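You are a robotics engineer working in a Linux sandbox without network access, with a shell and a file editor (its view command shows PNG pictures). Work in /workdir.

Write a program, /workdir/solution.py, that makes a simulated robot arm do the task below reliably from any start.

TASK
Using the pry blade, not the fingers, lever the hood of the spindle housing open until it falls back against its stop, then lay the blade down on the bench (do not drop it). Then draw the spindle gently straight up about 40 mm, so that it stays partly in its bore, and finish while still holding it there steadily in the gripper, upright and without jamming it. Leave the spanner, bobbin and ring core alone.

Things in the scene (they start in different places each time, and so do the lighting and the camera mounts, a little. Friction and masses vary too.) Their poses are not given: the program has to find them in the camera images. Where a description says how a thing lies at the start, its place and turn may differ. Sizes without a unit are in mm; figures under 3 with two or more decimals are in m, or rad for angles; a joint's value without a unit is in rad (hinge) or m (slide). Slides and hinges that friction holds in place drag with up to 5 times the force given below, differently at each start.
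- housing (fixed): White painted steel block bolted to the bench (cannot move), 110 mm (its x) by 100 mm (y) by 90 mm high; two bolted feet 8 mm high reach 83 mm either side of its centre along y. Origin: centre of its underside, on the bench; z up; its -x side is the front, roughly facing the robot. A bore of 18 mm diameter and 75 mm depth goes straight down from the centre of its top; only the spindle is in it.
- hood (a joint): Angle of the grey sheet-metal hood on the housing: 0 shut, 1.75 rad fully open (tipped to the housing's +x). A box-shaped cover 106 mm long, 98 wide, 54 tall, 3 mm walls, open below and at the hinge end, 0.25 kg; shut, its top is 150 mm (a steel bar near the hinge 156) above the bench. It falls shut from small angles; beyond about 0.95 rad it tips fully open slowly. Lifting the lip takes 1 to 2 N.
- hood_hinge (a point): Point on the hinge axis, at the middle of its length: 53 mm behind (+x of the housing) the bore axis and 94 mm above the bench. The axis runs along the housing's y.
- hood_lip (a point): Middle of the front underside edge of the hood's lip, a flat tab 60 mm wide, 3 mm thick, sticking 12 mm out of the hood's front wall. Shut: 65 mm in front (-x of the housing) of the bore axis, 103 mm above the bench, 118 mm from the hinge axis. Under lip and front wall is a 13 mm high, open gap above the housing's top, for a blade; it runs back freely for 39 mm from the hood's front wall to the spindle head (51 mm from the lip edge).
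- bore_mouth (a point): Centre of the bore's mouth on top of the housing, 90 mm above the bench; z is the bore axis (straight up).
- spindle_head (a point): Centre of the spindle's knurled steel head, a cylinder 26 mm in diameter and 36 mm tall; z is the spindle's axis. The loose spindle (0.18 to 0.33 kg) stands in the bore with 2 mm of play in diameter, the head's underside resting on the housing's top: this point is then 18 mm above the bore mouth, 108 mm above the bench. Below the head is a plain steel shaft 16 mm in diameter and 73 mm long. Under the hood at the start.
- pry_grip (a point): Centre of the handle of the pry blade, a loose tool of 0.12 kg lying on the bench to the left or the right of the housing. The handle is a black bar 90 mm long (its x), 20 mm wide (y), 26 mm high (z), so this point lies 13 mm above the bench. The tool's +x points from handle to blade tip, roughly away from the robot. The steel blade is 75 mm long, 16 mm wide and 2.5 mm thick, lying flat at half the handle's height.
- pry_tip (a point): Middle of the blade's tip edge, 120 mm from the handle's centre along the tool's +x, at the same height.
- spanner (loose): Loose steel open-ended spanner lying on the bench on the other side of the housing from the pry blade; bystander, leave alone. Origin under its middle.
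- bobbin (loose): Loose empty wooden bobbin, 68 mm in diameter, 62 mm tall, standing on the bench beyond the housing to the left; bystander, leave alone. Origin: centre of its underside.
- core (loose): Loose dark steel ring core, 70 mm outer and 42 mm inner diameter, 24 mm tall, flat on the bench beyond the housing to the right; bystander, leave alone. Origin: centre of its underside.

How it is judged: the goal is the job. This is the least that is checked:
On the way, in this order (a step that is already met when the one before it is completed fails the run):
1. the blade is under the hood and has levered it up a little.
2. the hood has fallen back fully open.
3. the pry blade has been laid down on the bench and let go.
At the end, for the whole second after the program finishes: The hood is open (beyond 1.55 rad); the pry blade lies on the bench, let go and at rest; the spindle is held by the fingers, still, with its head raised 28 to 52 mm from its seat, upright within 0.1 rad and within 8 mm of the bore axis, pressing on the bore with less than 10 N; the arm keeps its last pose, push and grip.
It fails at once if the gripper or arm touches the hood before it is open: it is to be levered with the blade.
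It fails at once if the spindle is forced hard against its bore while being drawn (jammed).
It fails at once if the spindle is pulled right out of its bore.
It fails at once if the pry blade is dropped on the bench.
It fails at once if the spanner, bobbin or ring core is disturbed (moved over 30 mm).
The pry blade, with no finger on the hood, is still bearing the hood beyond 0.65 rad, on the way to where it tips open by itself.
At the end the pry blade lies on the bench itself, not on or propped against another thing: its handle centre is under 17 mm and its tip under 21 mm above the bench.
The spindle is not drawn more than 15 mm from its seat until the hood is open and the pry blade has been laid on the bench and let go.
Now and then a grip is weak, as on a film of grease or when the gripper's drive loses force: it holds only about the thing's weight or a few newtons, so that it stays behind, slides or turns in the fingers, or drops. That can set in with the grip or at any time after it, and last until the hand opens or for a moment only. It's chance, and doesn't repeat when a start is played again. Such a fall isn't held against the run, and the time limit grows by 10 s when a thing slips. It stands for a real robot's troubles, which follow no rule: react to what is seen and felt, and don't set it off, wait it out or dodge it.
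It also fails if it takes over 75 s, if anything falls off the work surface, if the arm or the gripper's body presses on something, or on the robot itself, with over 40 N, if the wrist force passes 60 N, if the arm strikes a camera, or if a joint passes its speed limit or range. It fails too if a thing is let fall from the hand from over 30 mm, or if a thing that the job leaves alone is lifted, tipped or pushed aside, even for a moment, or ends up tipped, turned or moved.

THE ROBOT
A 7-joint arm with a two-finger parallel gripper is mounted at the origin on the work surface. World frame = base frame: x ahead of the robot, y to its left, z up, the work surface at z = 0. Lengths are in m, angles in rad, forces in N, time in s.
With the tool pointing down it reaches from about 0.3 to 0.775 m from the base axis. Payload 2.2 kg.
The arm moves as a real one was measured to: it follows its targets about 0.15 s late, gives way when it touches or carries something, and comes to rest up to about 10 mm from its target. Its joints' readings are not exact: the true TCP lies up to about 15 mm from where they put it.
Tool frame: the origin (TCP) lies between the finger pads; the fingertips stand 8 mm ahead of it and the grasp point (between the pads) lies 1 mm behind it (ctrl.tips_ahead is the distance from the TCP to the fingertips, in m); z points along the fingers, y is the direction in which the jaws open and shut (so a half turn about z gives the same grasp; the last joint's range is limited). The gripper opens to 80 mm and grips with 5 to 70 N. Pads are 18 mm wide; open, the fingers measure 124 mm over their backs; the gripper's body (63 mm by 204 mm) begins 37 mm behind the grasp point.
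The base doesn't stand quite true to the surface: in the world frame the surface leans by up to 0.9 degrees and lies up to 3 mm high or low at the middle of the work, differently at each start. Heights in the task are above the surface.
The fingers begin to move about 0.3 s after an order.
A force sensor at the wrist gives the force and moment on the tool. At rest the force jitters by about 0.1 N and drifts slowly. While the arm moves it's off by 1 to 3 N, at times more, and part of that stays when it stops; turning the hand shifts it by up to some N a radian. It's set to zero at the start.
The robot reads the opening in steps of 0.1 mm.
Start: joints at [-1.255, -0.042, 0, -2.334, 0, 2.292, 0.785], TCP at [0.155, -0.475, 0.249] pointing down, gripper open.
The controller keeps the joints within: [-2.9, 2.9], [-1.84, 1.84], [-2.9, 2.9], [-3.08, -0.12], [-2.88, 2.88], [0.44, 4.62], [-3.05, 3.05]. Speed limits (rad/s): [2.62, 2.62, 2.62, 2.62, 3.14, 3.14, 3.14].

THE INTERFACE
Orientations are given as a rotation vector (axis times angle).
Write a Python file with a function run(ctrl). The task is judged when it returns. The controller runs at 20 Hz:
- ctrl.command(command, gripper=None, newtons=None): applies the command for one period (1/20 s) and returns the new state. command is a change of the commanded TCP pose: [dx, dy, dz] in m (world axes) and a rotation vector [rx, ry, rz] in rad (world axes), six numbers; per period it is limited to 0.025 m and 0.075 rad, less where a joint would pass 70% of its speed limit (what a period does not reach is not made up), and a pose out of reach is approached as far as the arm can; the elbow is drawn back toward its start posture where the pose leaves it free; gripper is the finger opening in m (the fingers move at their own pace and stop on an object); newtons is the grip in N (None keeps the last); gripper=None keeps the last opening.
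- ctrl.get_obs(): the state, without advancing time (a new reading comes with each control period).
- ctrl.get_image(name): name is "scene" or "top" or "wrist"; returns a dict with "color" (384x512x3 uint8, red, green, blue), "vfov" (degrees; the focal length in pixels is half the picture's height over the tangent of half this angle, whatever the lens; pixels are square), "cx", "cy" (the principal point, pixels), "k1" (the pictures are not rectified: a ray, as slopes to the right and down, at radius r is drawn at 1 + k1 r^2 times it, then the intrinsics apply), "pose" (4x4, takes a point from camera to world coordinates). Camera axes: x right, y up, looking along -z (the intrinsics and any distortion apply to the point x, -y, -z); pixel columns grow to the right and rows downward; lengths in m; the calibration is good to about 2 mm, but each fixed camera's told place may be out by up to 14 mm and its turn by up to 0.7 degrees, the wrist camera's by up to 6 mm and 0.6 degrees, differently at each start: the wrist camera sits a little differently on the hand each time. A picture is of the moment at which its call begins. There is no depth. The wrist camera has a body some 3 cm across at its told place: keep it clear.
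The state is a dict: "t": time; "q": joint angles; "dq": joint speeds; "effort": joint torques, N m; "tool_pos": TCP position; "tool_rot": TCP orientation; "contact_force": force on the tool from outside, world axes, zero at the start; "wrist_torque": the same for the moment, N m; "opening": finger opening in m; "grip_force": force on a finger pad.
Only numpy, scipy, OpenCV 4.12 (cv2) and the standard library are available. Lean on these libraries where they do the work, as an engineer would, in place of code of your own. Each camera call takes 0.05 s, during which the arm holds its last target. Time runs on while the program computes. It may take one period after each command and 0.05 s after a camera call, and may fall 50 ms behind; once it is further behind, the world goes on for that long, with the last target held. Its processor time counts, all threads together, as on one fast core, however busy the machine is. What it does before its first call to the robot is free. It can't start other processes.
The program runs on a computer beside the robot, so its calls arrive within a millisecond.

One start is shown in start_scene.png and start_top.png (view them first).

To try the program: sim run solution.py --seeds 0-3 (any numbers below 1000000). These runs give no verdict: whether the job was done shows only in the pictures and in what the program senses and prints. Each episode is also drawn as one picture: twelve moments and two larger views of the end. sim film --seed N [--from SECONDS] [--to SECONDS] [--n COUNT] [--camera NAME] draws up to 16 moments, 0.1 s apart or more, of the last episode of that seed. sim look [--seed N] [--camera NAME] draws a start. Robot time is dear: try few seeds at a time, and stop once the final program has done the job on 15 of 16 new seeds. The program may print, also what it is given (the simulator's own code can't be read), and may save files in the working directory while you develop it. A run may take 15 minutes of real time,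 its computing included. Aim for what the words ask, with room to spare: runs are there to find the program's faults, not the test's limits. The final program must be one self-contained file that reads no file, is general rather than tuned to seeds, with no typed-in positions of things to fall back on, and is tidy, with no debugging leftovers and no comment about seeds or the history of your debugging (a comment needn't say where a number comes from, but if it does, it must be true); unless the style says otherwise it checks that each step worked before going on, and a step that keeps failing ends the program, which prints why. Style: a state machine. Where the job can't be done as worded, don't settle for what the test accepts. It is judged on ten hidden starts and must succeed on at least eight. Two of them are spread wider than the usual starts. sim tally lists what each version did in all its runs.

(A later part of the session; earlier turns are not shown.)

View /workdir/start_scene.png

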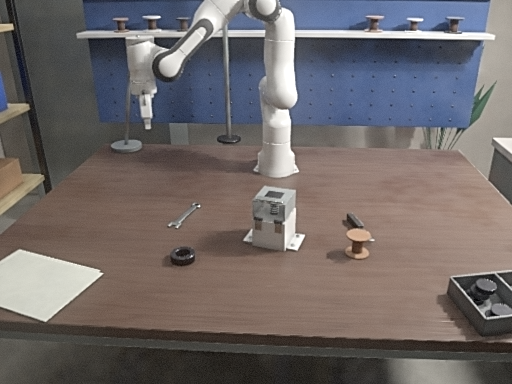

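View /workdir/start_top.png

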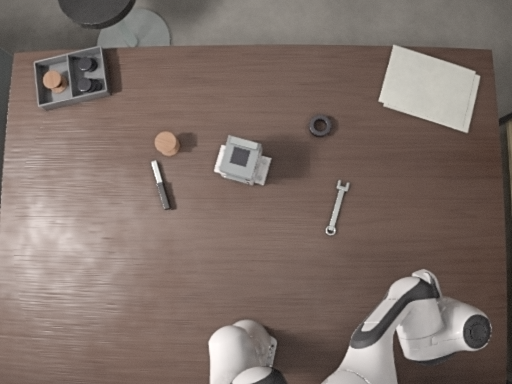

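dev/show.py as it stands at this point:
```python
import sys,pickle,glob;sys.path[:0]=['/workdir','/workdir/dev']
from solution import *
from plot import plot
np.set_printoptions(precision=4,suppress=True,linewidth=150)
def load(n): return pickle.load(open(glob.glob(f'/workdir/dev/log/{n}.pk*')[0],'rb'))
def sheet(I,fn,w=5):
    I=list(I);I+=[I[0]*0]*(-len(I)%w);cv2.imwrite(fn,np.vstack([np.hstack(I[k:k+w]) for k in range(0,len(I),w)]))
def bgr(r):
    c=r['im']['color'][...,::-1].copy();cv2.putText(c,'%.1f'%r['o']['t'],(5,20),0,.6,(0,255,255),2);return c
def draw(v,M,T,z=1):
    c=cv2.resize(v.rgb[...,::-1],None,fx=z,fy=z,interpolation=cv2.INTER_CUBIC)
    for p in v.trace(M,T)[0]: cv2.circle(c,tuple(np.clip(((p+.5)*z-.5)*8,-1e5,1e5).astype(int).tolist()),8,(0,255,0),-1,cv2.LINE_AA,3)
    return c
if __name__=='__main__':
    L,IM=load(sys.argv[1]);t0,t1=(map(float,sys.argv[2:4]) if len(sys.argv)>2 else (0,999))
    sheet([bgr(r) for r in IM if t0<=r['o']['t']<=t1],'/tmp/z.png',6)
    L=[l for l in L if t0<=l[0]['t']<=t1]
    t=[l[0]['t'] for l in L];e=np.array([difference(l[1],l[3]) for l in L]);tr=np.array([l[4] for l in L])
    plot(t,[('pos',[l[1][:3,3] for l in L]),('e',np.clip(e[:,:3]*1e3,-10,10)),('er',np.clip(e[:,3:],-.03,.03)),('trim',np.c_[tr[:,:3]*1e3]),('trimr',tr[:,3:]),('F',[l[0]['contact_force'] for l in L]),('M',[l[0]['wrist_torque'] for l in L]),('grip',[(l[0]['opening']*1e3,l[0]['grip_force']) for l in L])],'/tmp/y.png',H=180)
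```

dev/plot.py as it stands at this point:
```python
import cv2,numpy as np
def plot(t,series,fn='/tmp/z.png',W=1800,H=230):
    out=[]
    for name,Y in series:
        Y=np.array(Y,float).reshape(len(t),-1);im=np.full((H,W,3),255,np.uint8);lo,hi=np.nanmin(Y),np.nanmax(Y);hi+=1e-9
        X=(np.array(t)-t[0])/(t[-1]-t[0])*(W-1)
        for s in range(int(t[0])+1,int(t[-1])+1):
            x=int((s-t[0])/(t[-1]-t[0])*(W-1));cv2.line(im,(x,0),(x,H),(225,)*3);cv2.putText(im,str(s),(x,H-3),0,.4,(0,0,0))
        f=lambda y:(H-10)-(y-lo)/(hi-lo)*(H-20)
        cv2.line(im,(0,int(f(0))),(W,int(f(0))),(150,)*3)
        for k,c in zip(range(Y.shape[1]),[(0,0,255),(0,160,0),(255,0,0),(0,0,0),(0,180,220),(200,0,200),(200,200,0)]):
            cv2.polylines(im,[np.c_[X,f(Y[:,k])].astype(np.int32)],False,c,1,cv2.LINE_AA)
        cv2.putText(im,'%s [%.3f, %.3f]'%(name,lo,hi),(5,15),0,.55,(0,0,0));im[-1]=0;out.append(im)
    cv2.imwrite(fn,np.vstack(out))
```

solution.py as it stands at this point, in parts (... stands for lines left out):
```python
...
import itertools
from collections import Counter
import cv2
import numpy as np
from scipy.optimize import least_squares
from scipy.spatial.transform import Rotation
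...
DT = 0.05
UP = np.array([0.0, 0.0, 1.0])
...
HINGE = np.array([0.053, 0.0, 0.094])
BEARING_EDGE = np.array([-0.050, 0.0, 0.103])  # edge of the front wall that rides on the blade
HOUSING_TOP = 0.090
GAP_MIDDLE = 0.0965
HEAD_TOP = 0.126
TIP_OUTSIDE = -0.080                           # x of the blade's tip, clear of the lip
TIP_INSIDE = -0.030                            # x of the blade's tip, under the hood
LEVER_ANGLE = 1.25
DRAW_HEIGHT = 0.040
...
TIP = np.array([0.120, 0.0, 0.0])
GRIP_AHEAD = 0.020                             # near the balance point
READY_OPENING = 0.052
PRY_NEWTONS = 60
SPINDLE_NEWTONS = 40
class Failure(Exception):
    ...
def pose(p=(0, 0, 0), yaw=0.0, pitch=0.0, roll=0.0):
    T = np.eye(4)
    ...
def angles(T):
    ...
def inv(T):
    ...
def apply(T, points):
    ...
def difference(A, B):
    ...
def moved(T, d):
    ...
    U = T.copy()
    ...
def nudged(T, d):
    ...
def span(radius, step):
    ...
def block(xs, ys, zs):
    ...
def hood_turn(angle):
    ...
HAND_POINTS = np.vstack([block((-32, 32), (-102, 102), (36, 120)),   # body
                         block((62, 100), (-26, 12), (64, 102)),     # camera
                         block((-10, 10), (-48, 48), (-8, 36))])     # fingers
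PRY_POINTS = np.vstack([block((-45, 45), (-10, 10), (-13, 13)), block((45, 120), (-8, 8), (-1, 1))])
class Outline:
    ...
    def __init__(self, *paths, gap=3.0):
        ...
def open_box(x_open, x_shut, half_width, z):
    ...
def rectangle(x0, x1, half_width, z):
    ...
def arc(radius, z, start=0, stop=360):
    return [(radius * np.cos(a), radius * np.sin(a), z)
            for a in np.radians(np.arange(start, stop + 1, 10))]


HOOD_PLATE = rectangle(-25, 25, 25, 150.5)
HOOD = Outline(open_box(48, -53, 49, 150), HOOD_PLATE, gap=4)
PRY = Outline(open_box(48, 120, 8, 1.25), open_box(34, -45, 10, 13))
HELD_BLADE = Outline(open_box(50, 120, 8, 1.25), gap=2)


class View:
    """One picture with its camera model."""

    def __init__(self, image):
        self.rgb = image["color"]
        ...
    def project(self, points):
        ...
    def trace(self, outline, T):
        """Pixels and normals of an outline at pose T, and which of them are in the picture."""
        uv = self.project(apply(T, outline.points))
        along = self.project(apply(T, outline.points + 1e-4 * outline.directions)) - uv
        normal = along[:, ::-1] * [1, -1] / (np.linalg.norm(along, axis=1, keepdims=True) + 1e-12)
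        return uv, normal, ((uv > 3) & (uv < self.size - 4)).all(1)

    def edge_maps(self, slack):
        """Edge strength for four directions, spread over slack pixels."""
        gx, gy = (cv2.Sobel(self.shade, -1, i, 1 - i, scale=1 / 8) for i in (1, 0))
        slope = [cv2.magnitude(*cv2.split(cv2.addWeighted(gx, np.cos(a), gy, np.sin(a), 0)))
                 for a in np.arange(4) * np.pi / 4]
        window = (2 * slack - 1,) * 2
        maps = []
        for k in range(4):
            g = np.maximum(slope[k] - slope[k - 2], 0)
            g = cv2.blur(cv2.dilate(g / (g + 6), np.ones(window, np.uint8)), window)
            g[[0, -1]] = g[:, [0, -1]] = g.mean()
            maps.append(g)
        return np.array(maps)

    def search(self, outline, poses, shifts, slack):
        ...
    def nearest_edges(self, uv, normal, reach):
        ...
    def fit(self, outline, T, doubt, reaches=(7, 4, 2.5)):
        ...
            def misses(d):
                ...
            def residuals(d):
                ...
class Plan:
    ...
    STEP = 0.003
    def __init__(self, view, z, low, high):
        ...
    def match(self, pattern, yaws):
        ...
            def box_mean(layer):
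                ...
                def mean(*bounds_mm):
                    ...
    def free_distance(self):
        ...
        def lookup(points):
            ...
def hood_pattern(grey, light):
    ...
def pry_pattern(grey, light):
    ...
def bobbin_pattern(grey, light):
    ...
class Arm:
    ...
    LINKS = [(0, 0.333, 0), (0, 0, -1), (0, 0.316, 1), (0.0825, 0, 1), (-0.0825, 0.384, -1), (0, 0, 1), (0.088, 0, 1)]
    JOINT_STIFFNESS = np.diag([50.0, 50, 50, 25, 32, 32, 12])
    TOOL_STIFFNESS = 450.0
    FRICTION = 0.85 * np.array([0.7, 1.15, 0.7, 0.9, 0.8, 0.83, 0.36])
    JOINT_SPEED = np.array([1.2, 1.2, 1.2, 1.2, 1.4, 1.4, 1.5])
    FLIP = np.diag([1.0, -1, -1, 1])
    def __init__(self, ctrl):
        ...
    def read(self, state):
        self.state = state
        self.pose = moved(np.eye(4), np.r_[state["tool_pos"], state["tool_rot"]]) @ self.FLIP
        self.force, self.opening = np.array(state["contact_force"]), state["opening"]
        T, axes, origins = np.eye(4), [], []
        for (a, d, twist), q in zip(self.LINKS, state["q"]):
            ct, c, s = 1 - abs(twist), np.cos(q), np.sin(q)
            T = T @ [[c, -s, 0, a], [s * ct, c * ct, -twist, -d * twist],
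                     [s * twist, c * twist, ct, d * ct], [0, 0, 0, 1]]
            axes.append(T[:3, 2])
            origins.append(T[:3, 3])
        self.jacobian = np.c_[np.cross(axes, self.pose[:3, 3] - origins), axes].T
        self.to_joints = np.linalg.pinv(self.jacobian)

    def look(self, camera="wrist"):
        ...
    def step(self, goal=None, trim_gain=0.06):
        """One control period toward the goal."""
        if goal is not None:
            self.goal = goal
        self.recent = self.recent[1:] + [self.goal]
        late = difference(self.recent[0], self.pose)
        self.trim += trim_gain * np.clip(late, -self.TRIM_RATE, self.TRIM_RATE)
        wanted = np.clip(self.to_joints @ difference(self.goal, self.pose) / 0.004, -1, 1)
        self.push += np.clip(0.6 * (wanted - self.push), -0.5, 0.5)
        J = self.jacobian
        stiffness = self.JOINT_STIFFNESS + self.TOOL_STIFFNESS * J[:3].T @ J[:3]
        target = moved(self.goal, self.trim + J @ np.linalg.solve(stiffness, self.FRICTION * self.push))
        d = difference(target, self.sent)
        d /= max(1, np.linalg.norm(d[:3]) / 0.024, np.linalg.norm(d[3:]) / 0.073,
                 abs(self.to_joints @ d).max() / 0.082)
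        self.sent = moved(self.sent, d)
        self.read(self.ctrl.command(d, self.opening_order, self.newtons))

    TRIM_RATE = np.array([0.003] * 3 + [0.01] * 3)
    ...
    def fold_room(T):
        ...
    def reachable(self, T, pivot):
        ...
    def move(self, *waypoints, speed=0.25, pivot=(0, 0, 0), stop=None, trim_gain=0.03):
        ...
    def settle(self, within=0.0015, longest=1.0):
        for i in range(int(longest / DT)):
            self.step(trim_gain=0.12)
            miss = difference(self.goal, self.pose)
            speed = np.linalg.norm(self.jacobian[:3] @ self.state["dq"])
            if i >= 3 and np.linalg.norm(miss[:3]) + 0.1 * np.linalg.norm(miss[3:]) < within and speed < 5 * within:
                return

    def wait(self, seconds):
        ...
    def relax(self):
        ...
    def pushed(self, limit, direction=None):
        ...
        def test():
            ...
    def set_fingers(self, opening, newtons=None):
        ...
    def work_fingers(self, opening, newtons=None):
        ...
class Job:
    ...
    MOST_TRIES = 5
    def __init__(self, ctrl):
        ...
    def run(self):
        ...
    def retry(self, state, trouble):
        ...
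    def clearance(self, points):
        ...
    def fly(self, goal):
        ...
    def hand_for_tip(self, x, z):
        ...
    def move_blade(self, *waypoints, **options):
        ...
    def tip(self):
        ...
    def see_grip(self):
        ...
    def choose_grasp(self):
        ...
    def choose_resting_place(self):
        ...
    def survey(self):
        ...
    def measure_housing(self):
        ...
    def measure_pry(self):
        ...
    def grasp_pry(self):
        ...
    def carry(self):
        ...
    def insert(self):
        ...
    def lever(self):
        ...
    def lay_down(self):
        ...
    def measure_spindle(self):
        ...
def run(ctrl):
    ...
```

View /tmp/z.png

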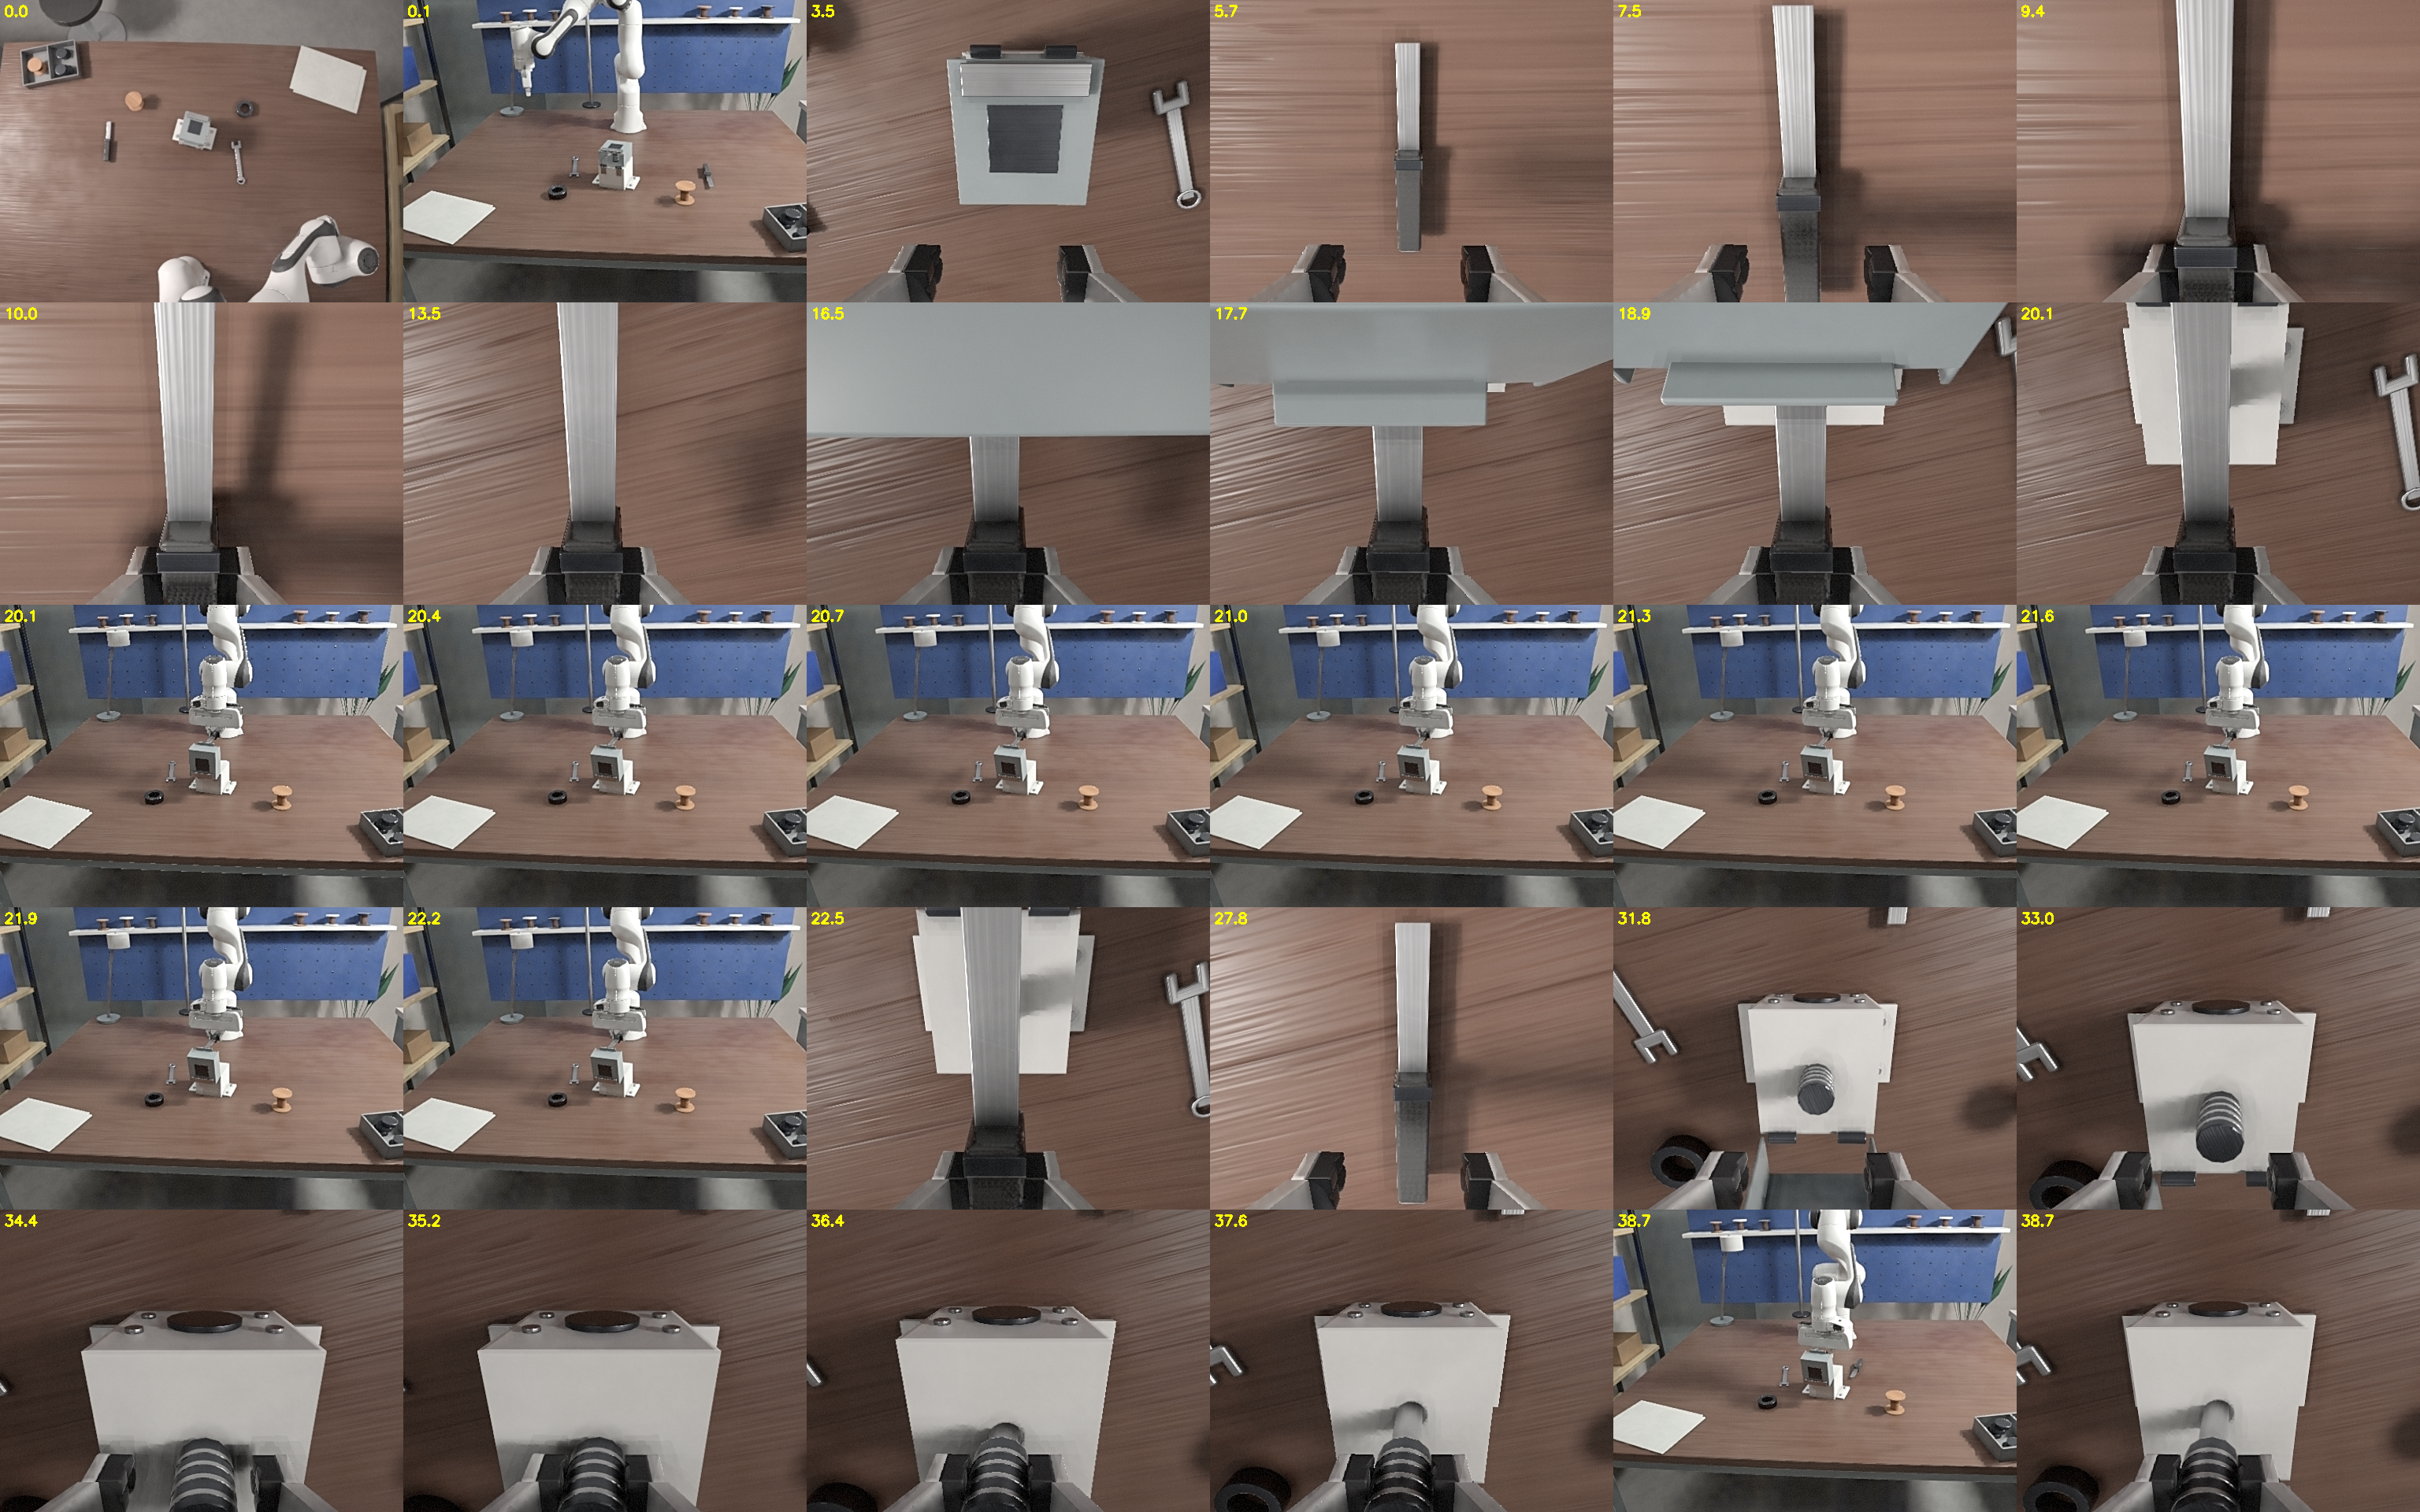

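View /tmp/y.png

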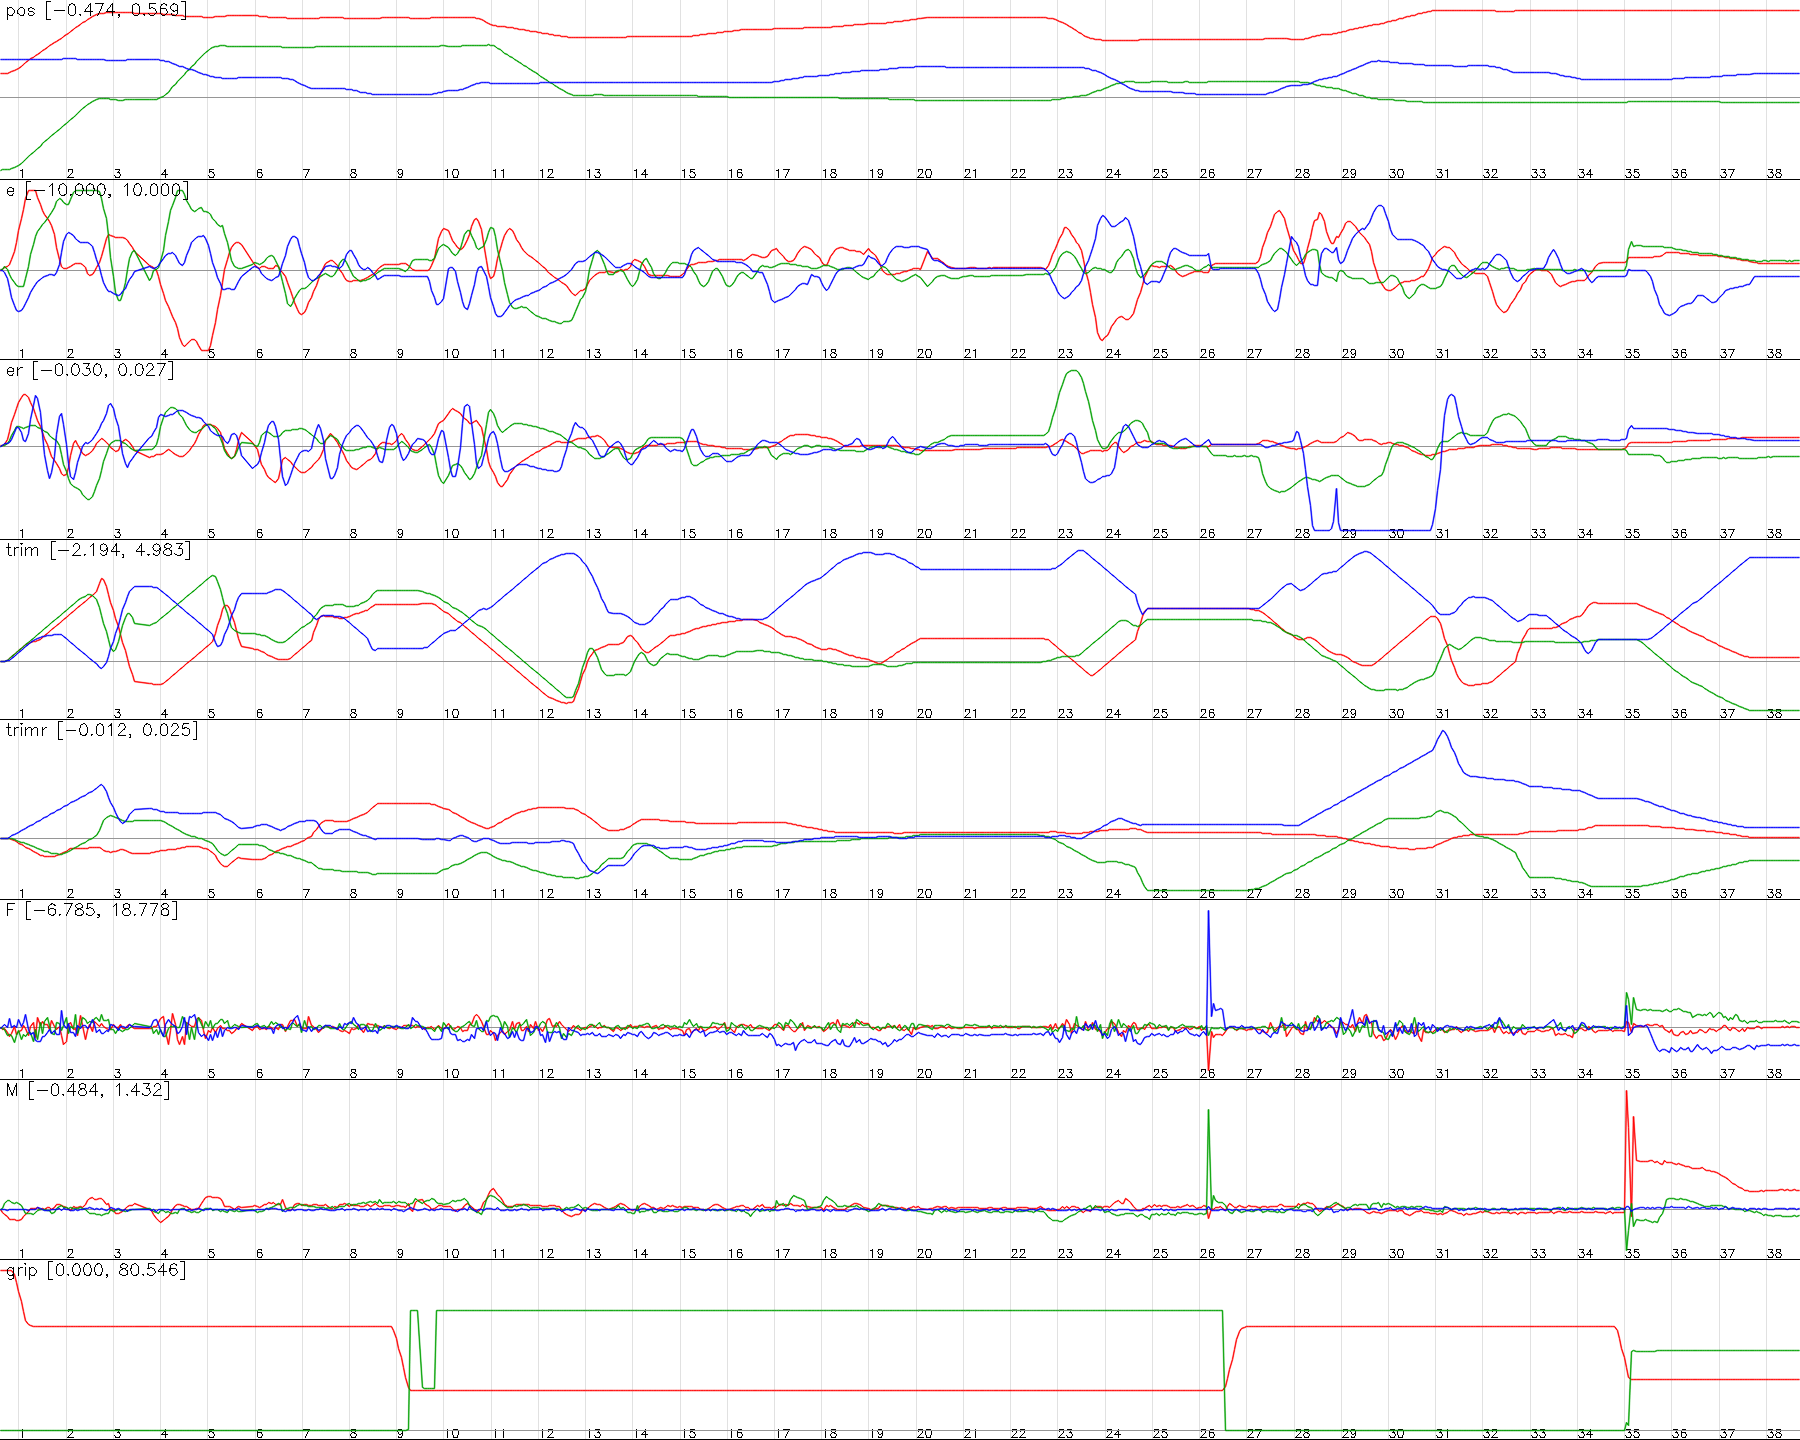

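```bash
cd /workdir; cat > dev/t5.py <<'E'
import sys;sys.path.insert(0,'/workdir/dev')
from show import *
L,IM=load(0)
TOP=Outline(open_box(35,-55,50,90),gap=4)
H=IM[-1]['housing'];O=[]
for i in (22,23,24,25,26,27):
    r=IM[i];v=View(r['im'])
    T,_=v.search(TOP,[H],[span(.016,.002),span(.016,.002),span(.008,.004)],3)
    T,q=v.fit(TOP,T,[.01,.01,.01,.01,.01,.03]);print(i,q,(inv(H)@T)[:3,3]*1e3,angles(inv(H)@T),(inv(T)@r['hand'])[:3,3]*1e3)
    z=max(0,(inv(T)@r['hand'])[2,3]-(z0 if i>24 else 9))
    if i==24:z0=(inv(T)@r['hand'])[2,3]
    M=Outline(arc(13,126),arc(13,90,110,250))
    if i in(22,23,25,27):O.append(draw(v,M,T@pose([0,0,z]),4)[600:,600:1500] if i>22 else draw(v,M,T,4)[400:1336,600:1500])
for i in (7,11):
    r=IM[i];v=View(r['im']);M=Outline([(45,-8,1.25),(45,8,1.25)],rectangle(37,45,10.5,13.5),open_box(50,120,8,1.25),gap=2)
    v.rgb=(255*(v.rgb/255)**.6).astype(np.uint8)
    O.append(draw(v,M,r['hand']@r['grip'],4)[600:,500:1400])
sheet(O,'/tmp/z.png',3)
E
python3 dev/t5.py
```

View /tmp/z.png

```text
22 0.855072463768116 [8.6536 5.1129 1.3731] [ 0.0037 -0.0023  0.0011] [ -8.6082  -4.9666 198.8119]
23 0.6521739130434783 [0.3651 6.8233 9.8113] [ 0.0043 -0.0003  0.0022] [ -1.8213  -6.6208 145.14  ]
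24 0.7971014492753623 [7.1079 6.8815 1.0041] [0.0063 0.0019 0.006 ] [ -8.4086  -6.205  108.1723]
25 0.9565217391304348 [7.1136 7.1318 0.9587] [0.007  0.0027 0.0106] [ -8.4715  -2.766  109.0159]
26 0.9855072463768116 [7.2849 6.5227 1.1667] [0.0054 0.0039 0.0042] [ -7.9925  -3.4605 123.1832]
27 0.8115942028985508 [6.739  6.3089 1.3307] [0.0091 0.0114 0.0069] [ -8.7762  -3.8937 145.3349]
```

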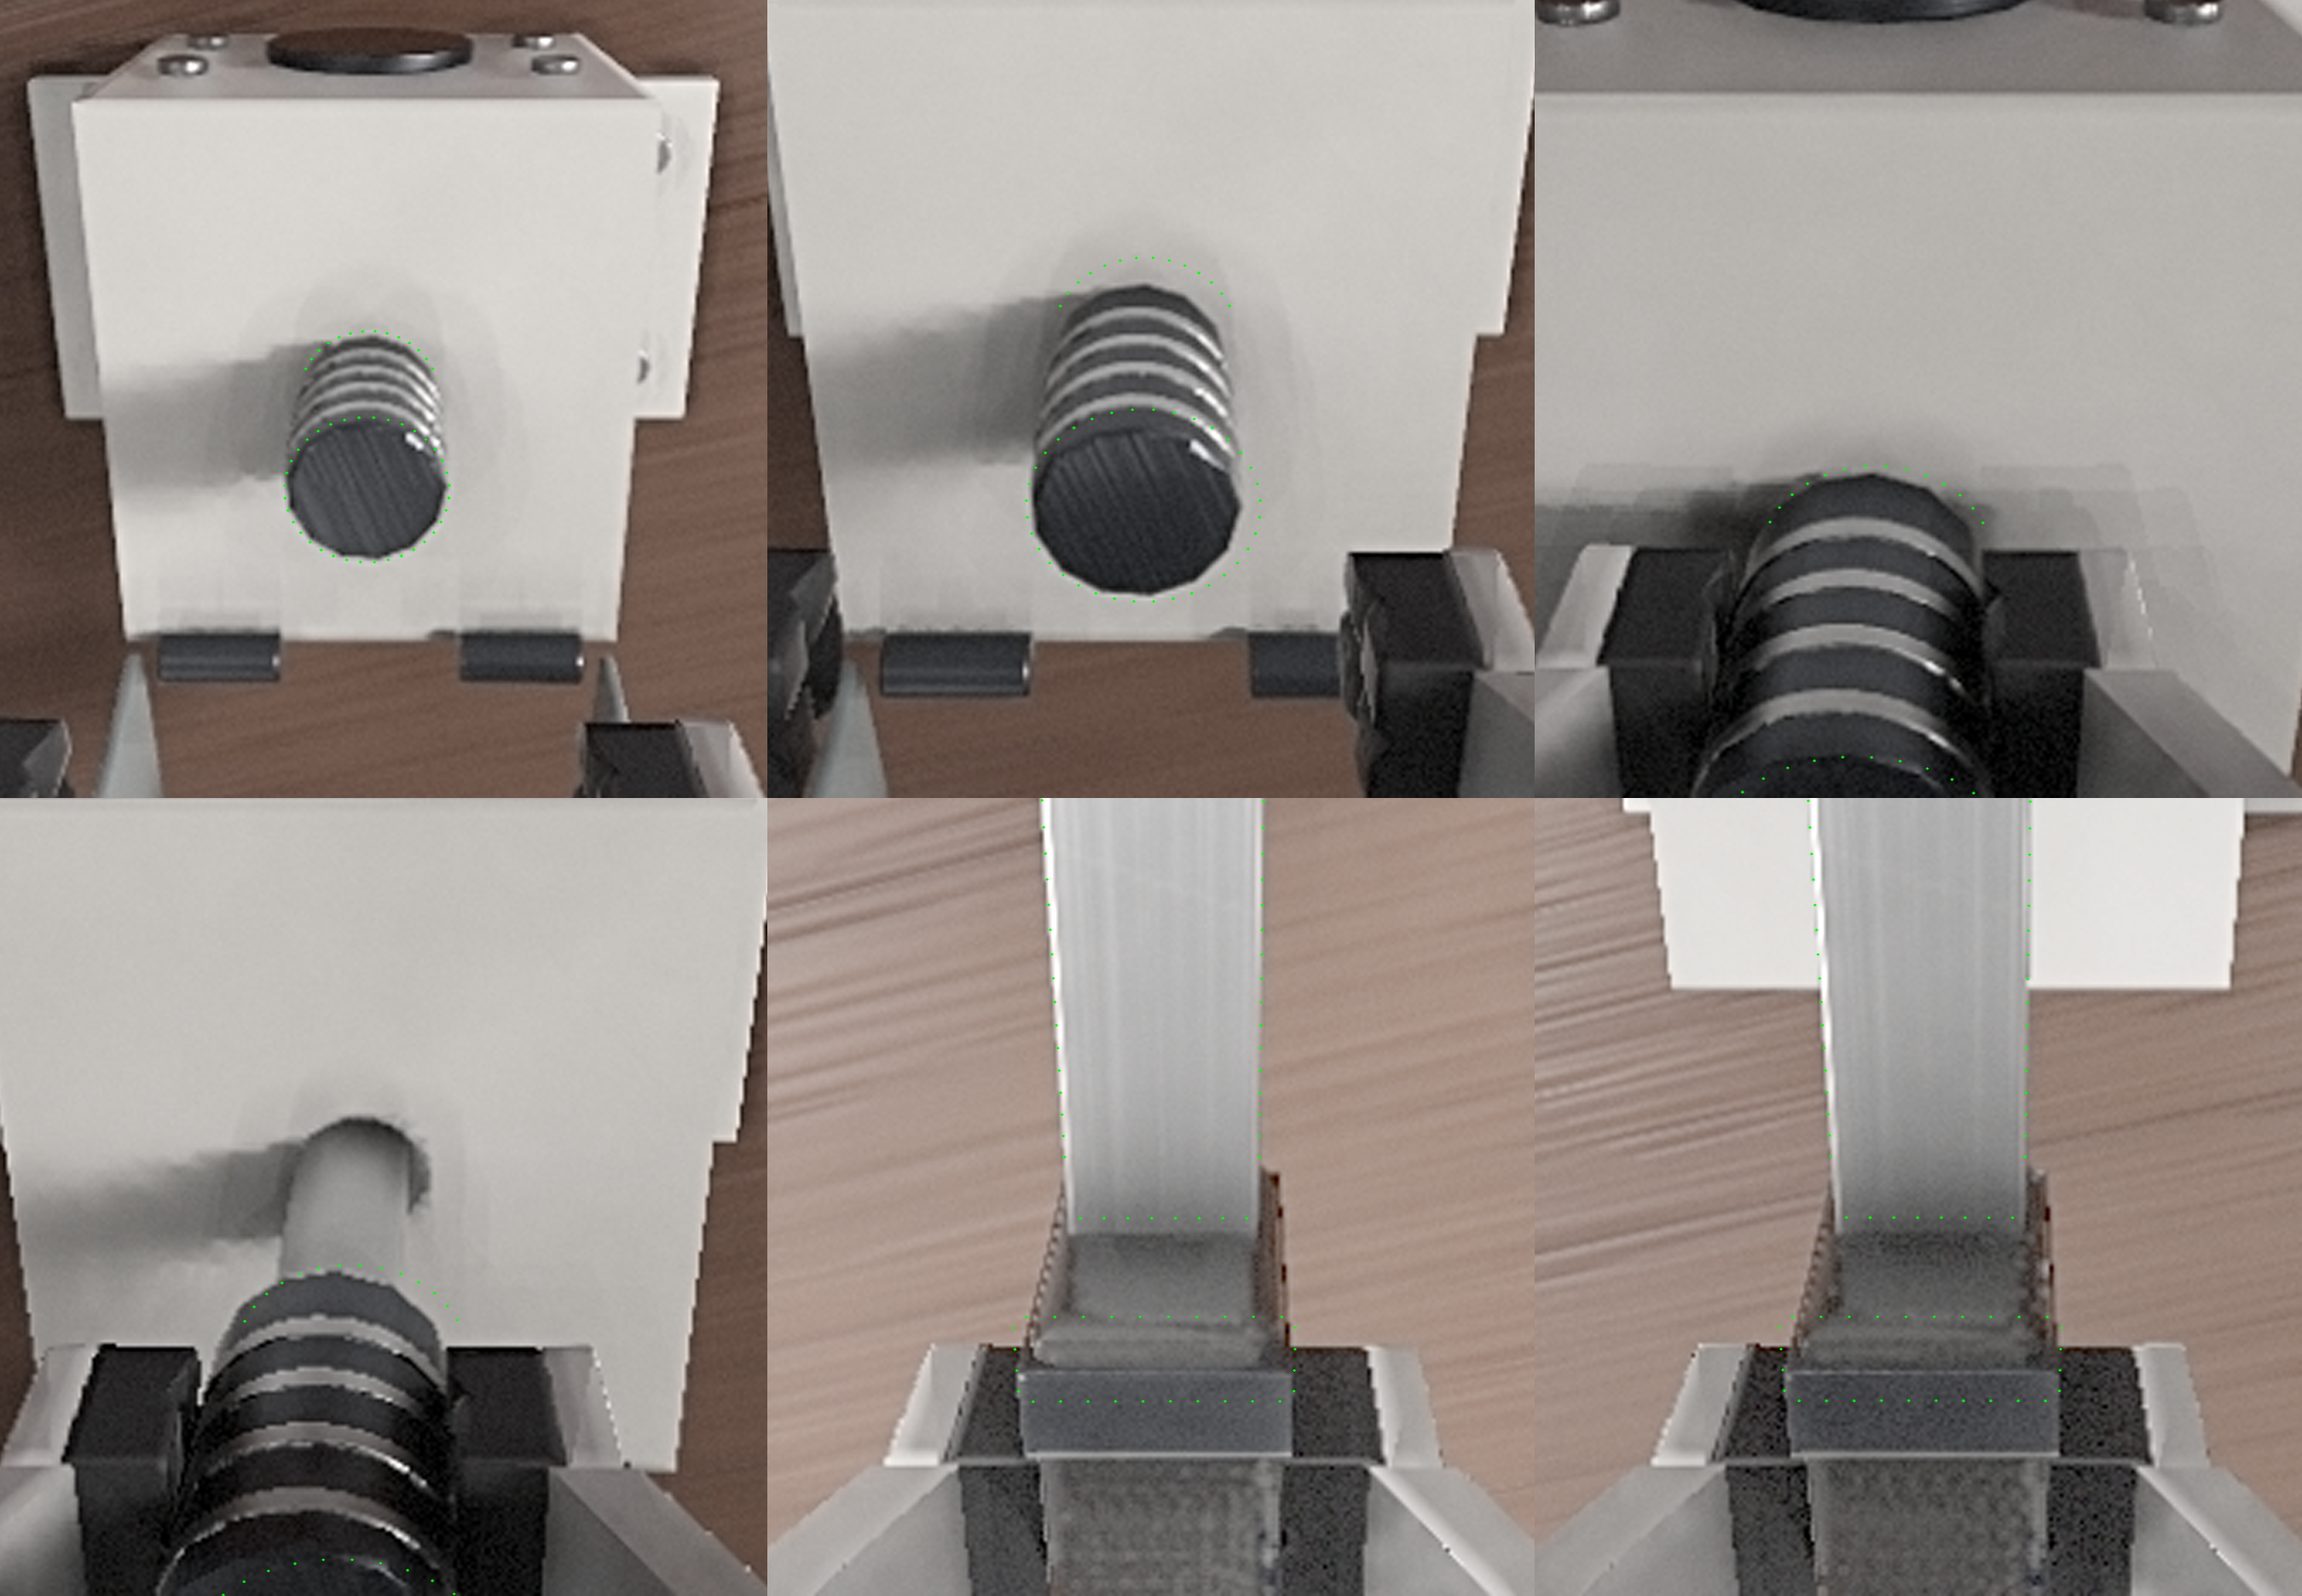

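```bash
cd /workdir; python3 - <<'E'
s=open('solution.py').read()
def rep(a,b):
    global s
    assert s.count(a)==1,(a,s.count(a)); s=s.replace(a,b)
rep('''HELD_BLADE = Outline(open_box(50, 120, 8, 1.25), gap=2)
''','''PRY_ON_SIDE = Outline(open_box(48, 120, 1.25, 8), open_box(32, -45, 13, 10))
BLADE_ROOT = [(45, -7, 1.25), (45, 7, 1.25)]
HELD_BLADE = Outline(open_box(50, 120, 8, 1.25), BLADE_ROOT, gap=1.5)
HELD_BLADE_ROOT = Outline([(50, -8, 1.25), (76, -8, 1.25)], [(50, 8, 1.25), (76, 8, 1.25)], BLADE_ROOT, gap=1)
HOOD_TOP = Outline(rectangle(-53, 53, 49, 150), HOOD_PLATE, gap=5)
HOUSING_BACK = Outline(rectangle(-53, 53, 49, 150), HOOD_PLATE, [(55, -50, 148), (55, -50, 0), (55, 50, 0), (55, 50, 148)], gap=5)
SPINDLE_HEAD = Outline(arc(12.7, 126, -100, 100), arc(12.7, 90, 120, 240))
''')
rep('''    def edge_maps(''','''    def lightness(self, points):
        """Lightness at a 2-D array of points."""
        return cv2.remap(self.shade, self.project(points).astype(np.float32), None, cv2.INTER_LINEAR,
                         borderMode=cv2.BORDER_REPLICATE)[..., 0]

    def edge_maps(''')
rep('''        wanted = np.clip(self.to_joints @ difference(self.goal, self.pose) / 0.004, -1, 1)
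''','''        to_go = self.to_joints @ difference(self.goal, self.pose) - 0.08 * self.to_joints @ self.velocity
        wanted = np.clip(to_go / 0.005, -1, 1)
''')
rep('''        self.to_joints = np.linalg.pinv(self.jacobian)
''','''        self.to_joints = np.linalg.pinv(self.jacobian)
        self.velocity = self.jacobian @ state["dq"]
''')
rep('''np.linalg.norm(self.jacobian[:3] @ self.state["dq"])''','np.linalg.norm(self.velocity[:3])')
open('solution.py','w').write(s)
E
cat > dev/t6.py <<'E'
import sys;sys.path.insert(0,'/workdir/dev')
from show import *
import time
L,IM=load(0)
H=IM[-1]['housing'];O=[]
v=View(IM[1]['im']);t=time.time()
S,sc=v.search(HOUSING_BACK,[H],[[0],span(.045,.003),span(.045,.003)],2)
S,q=v.fit(HOUSING_BACK,S,[.01,.01,.01,.003,.003,.01],(3,2));print(sc,q,(inv(H)@S)[:3,3],time.time()-t)
O.append(draw(v,HOUSING_BACK,S,6)[1000:1600,1300:1900])
for i in (12,13,19,1):
    v=View(IM[i]['im']);t=time.time()
    A=np.arange(0,1.86,.05)
    T,sc=v.search(HOOD_TOP,[S@hood_turn(a) for a in A],[[0],span(.003,.003),[0]],2)
    print(i,np.arctan2(-(inv(S)@T)[2,0],(inv(S)@T)[0,0]),sc,time.time()-t)
    if i==12:O.append(draw(v,HOOD_TOP,T,6)[1000:1600,1300:1900])
for i in (22,23):
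    v=View(IM[i]['im'])
    T,sc=v.search(SPINDLE_HEAD,[H],[span(.02,.001),span(.02,.001),[0]],2)
    T,q=v.fit(SPINDLE_HEAD,T,[.003,.003,.0005,.0002,.0002,.0002],(4,2.5));print(q,sc,(inv(H)@T)[:3,3])
    if i==22:O.append(draw(v,SPINDLE_HEAD,T,4)[600:1200,700:1300])
for i in range(5,12):
    r=IM[i];v=View(r['im'])
    for M in (HELD_BLADE,HELD_BLADE_ROOT):
        t=time.time();T,q=v.fit(M,r['hand']@IM[5]['grip'],[.003,.003,.002,.002,.02,.01],(10,5,2.5));g=inv(r['hand'])@T
        print(i,'%.2f'%q,apply(g,TIP)*1e3,apply(g,[.045,0,0])*1e3,'%.3f'%(time.time()-t),end=' | ')
    print()
sheet(O,'/tmp/z.png',3)
E
python3 dev/t6.py
```

View /tmp/z.png

```text
0.6976964 0.8535353535353535 [-0.0219  0.0119 -0.016 ] 0.21805644035339355
12 1.6500000000000001 0.74155384 0.03777027130126953
13 1.8 0.74456036 0.03838801383972168
19 1.8 0.74414694 0.03208637237548828
1 3.043825752002733e-19 0.689815 0.028486251831054688
0.84375 0.8233479 [ 0.0095  0.0048 -0.0009]
0.96875 0.8164841 [ 0.0101  0.0055 -0.0016]
5 1.00 [98.4024 -2.2561 -1.8235] [23.4463 -1.5058  0.6308] 0.019 | 5 1.00 [98.3263 -2.2314 -0.5228] [23.3358 -1.5373  0.4486] 0.029 | 
6 1.00 [98.5471 -1.4534  2.4144] [23.5512 -1.3024  1.6418] 0.021 | 6 1.00 [98.6597 -1.4087  2.1427] [23.6605 -1.329   1.8159] 0.021 | 
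7 1.00 [98.401  -1.4497  2.8163] [23.4132 -1.2032  1.489 ] 0.020 | 7 1.00 [98.4191 -1.5039  2.6296] [23.4276 -1.188   1.5408] 0.019 | 
8 0.48 [98.5523 -1.5024  2.6469] [23.5586 -1.2185  1.7157] 0.017 | 8 1.00 [98.5404 -1.5224  2.7126] [23.548  -1.2121  1.6971] 0.029 | 
9 0.55 [98.347  -1.4582  2.2422] [23.351  -1.1916  1.5108] 0.019 | 9 1.00 [98.3446 -1.5175  2.5087] [23.3524 -1.1834  1.4827] 0.021 | 
10 0.59 [98.564  -1.4764  2.2569] [23.5675 -1.1864  1.5925] 0.019 | 10 1.00 [98.5108 -1.5023  2.5796] [23.519  -1.1863  1.5203] 0.017 | 
11 0.87 [96.9099 -1.6539  0.2584] [21.9193 -1.2864 -0.8675] 0.024 | 11 0.86 [98.6541 -2.1149  2.3521] [23.6647 -1.0812  1.6325] 0.019 |
```

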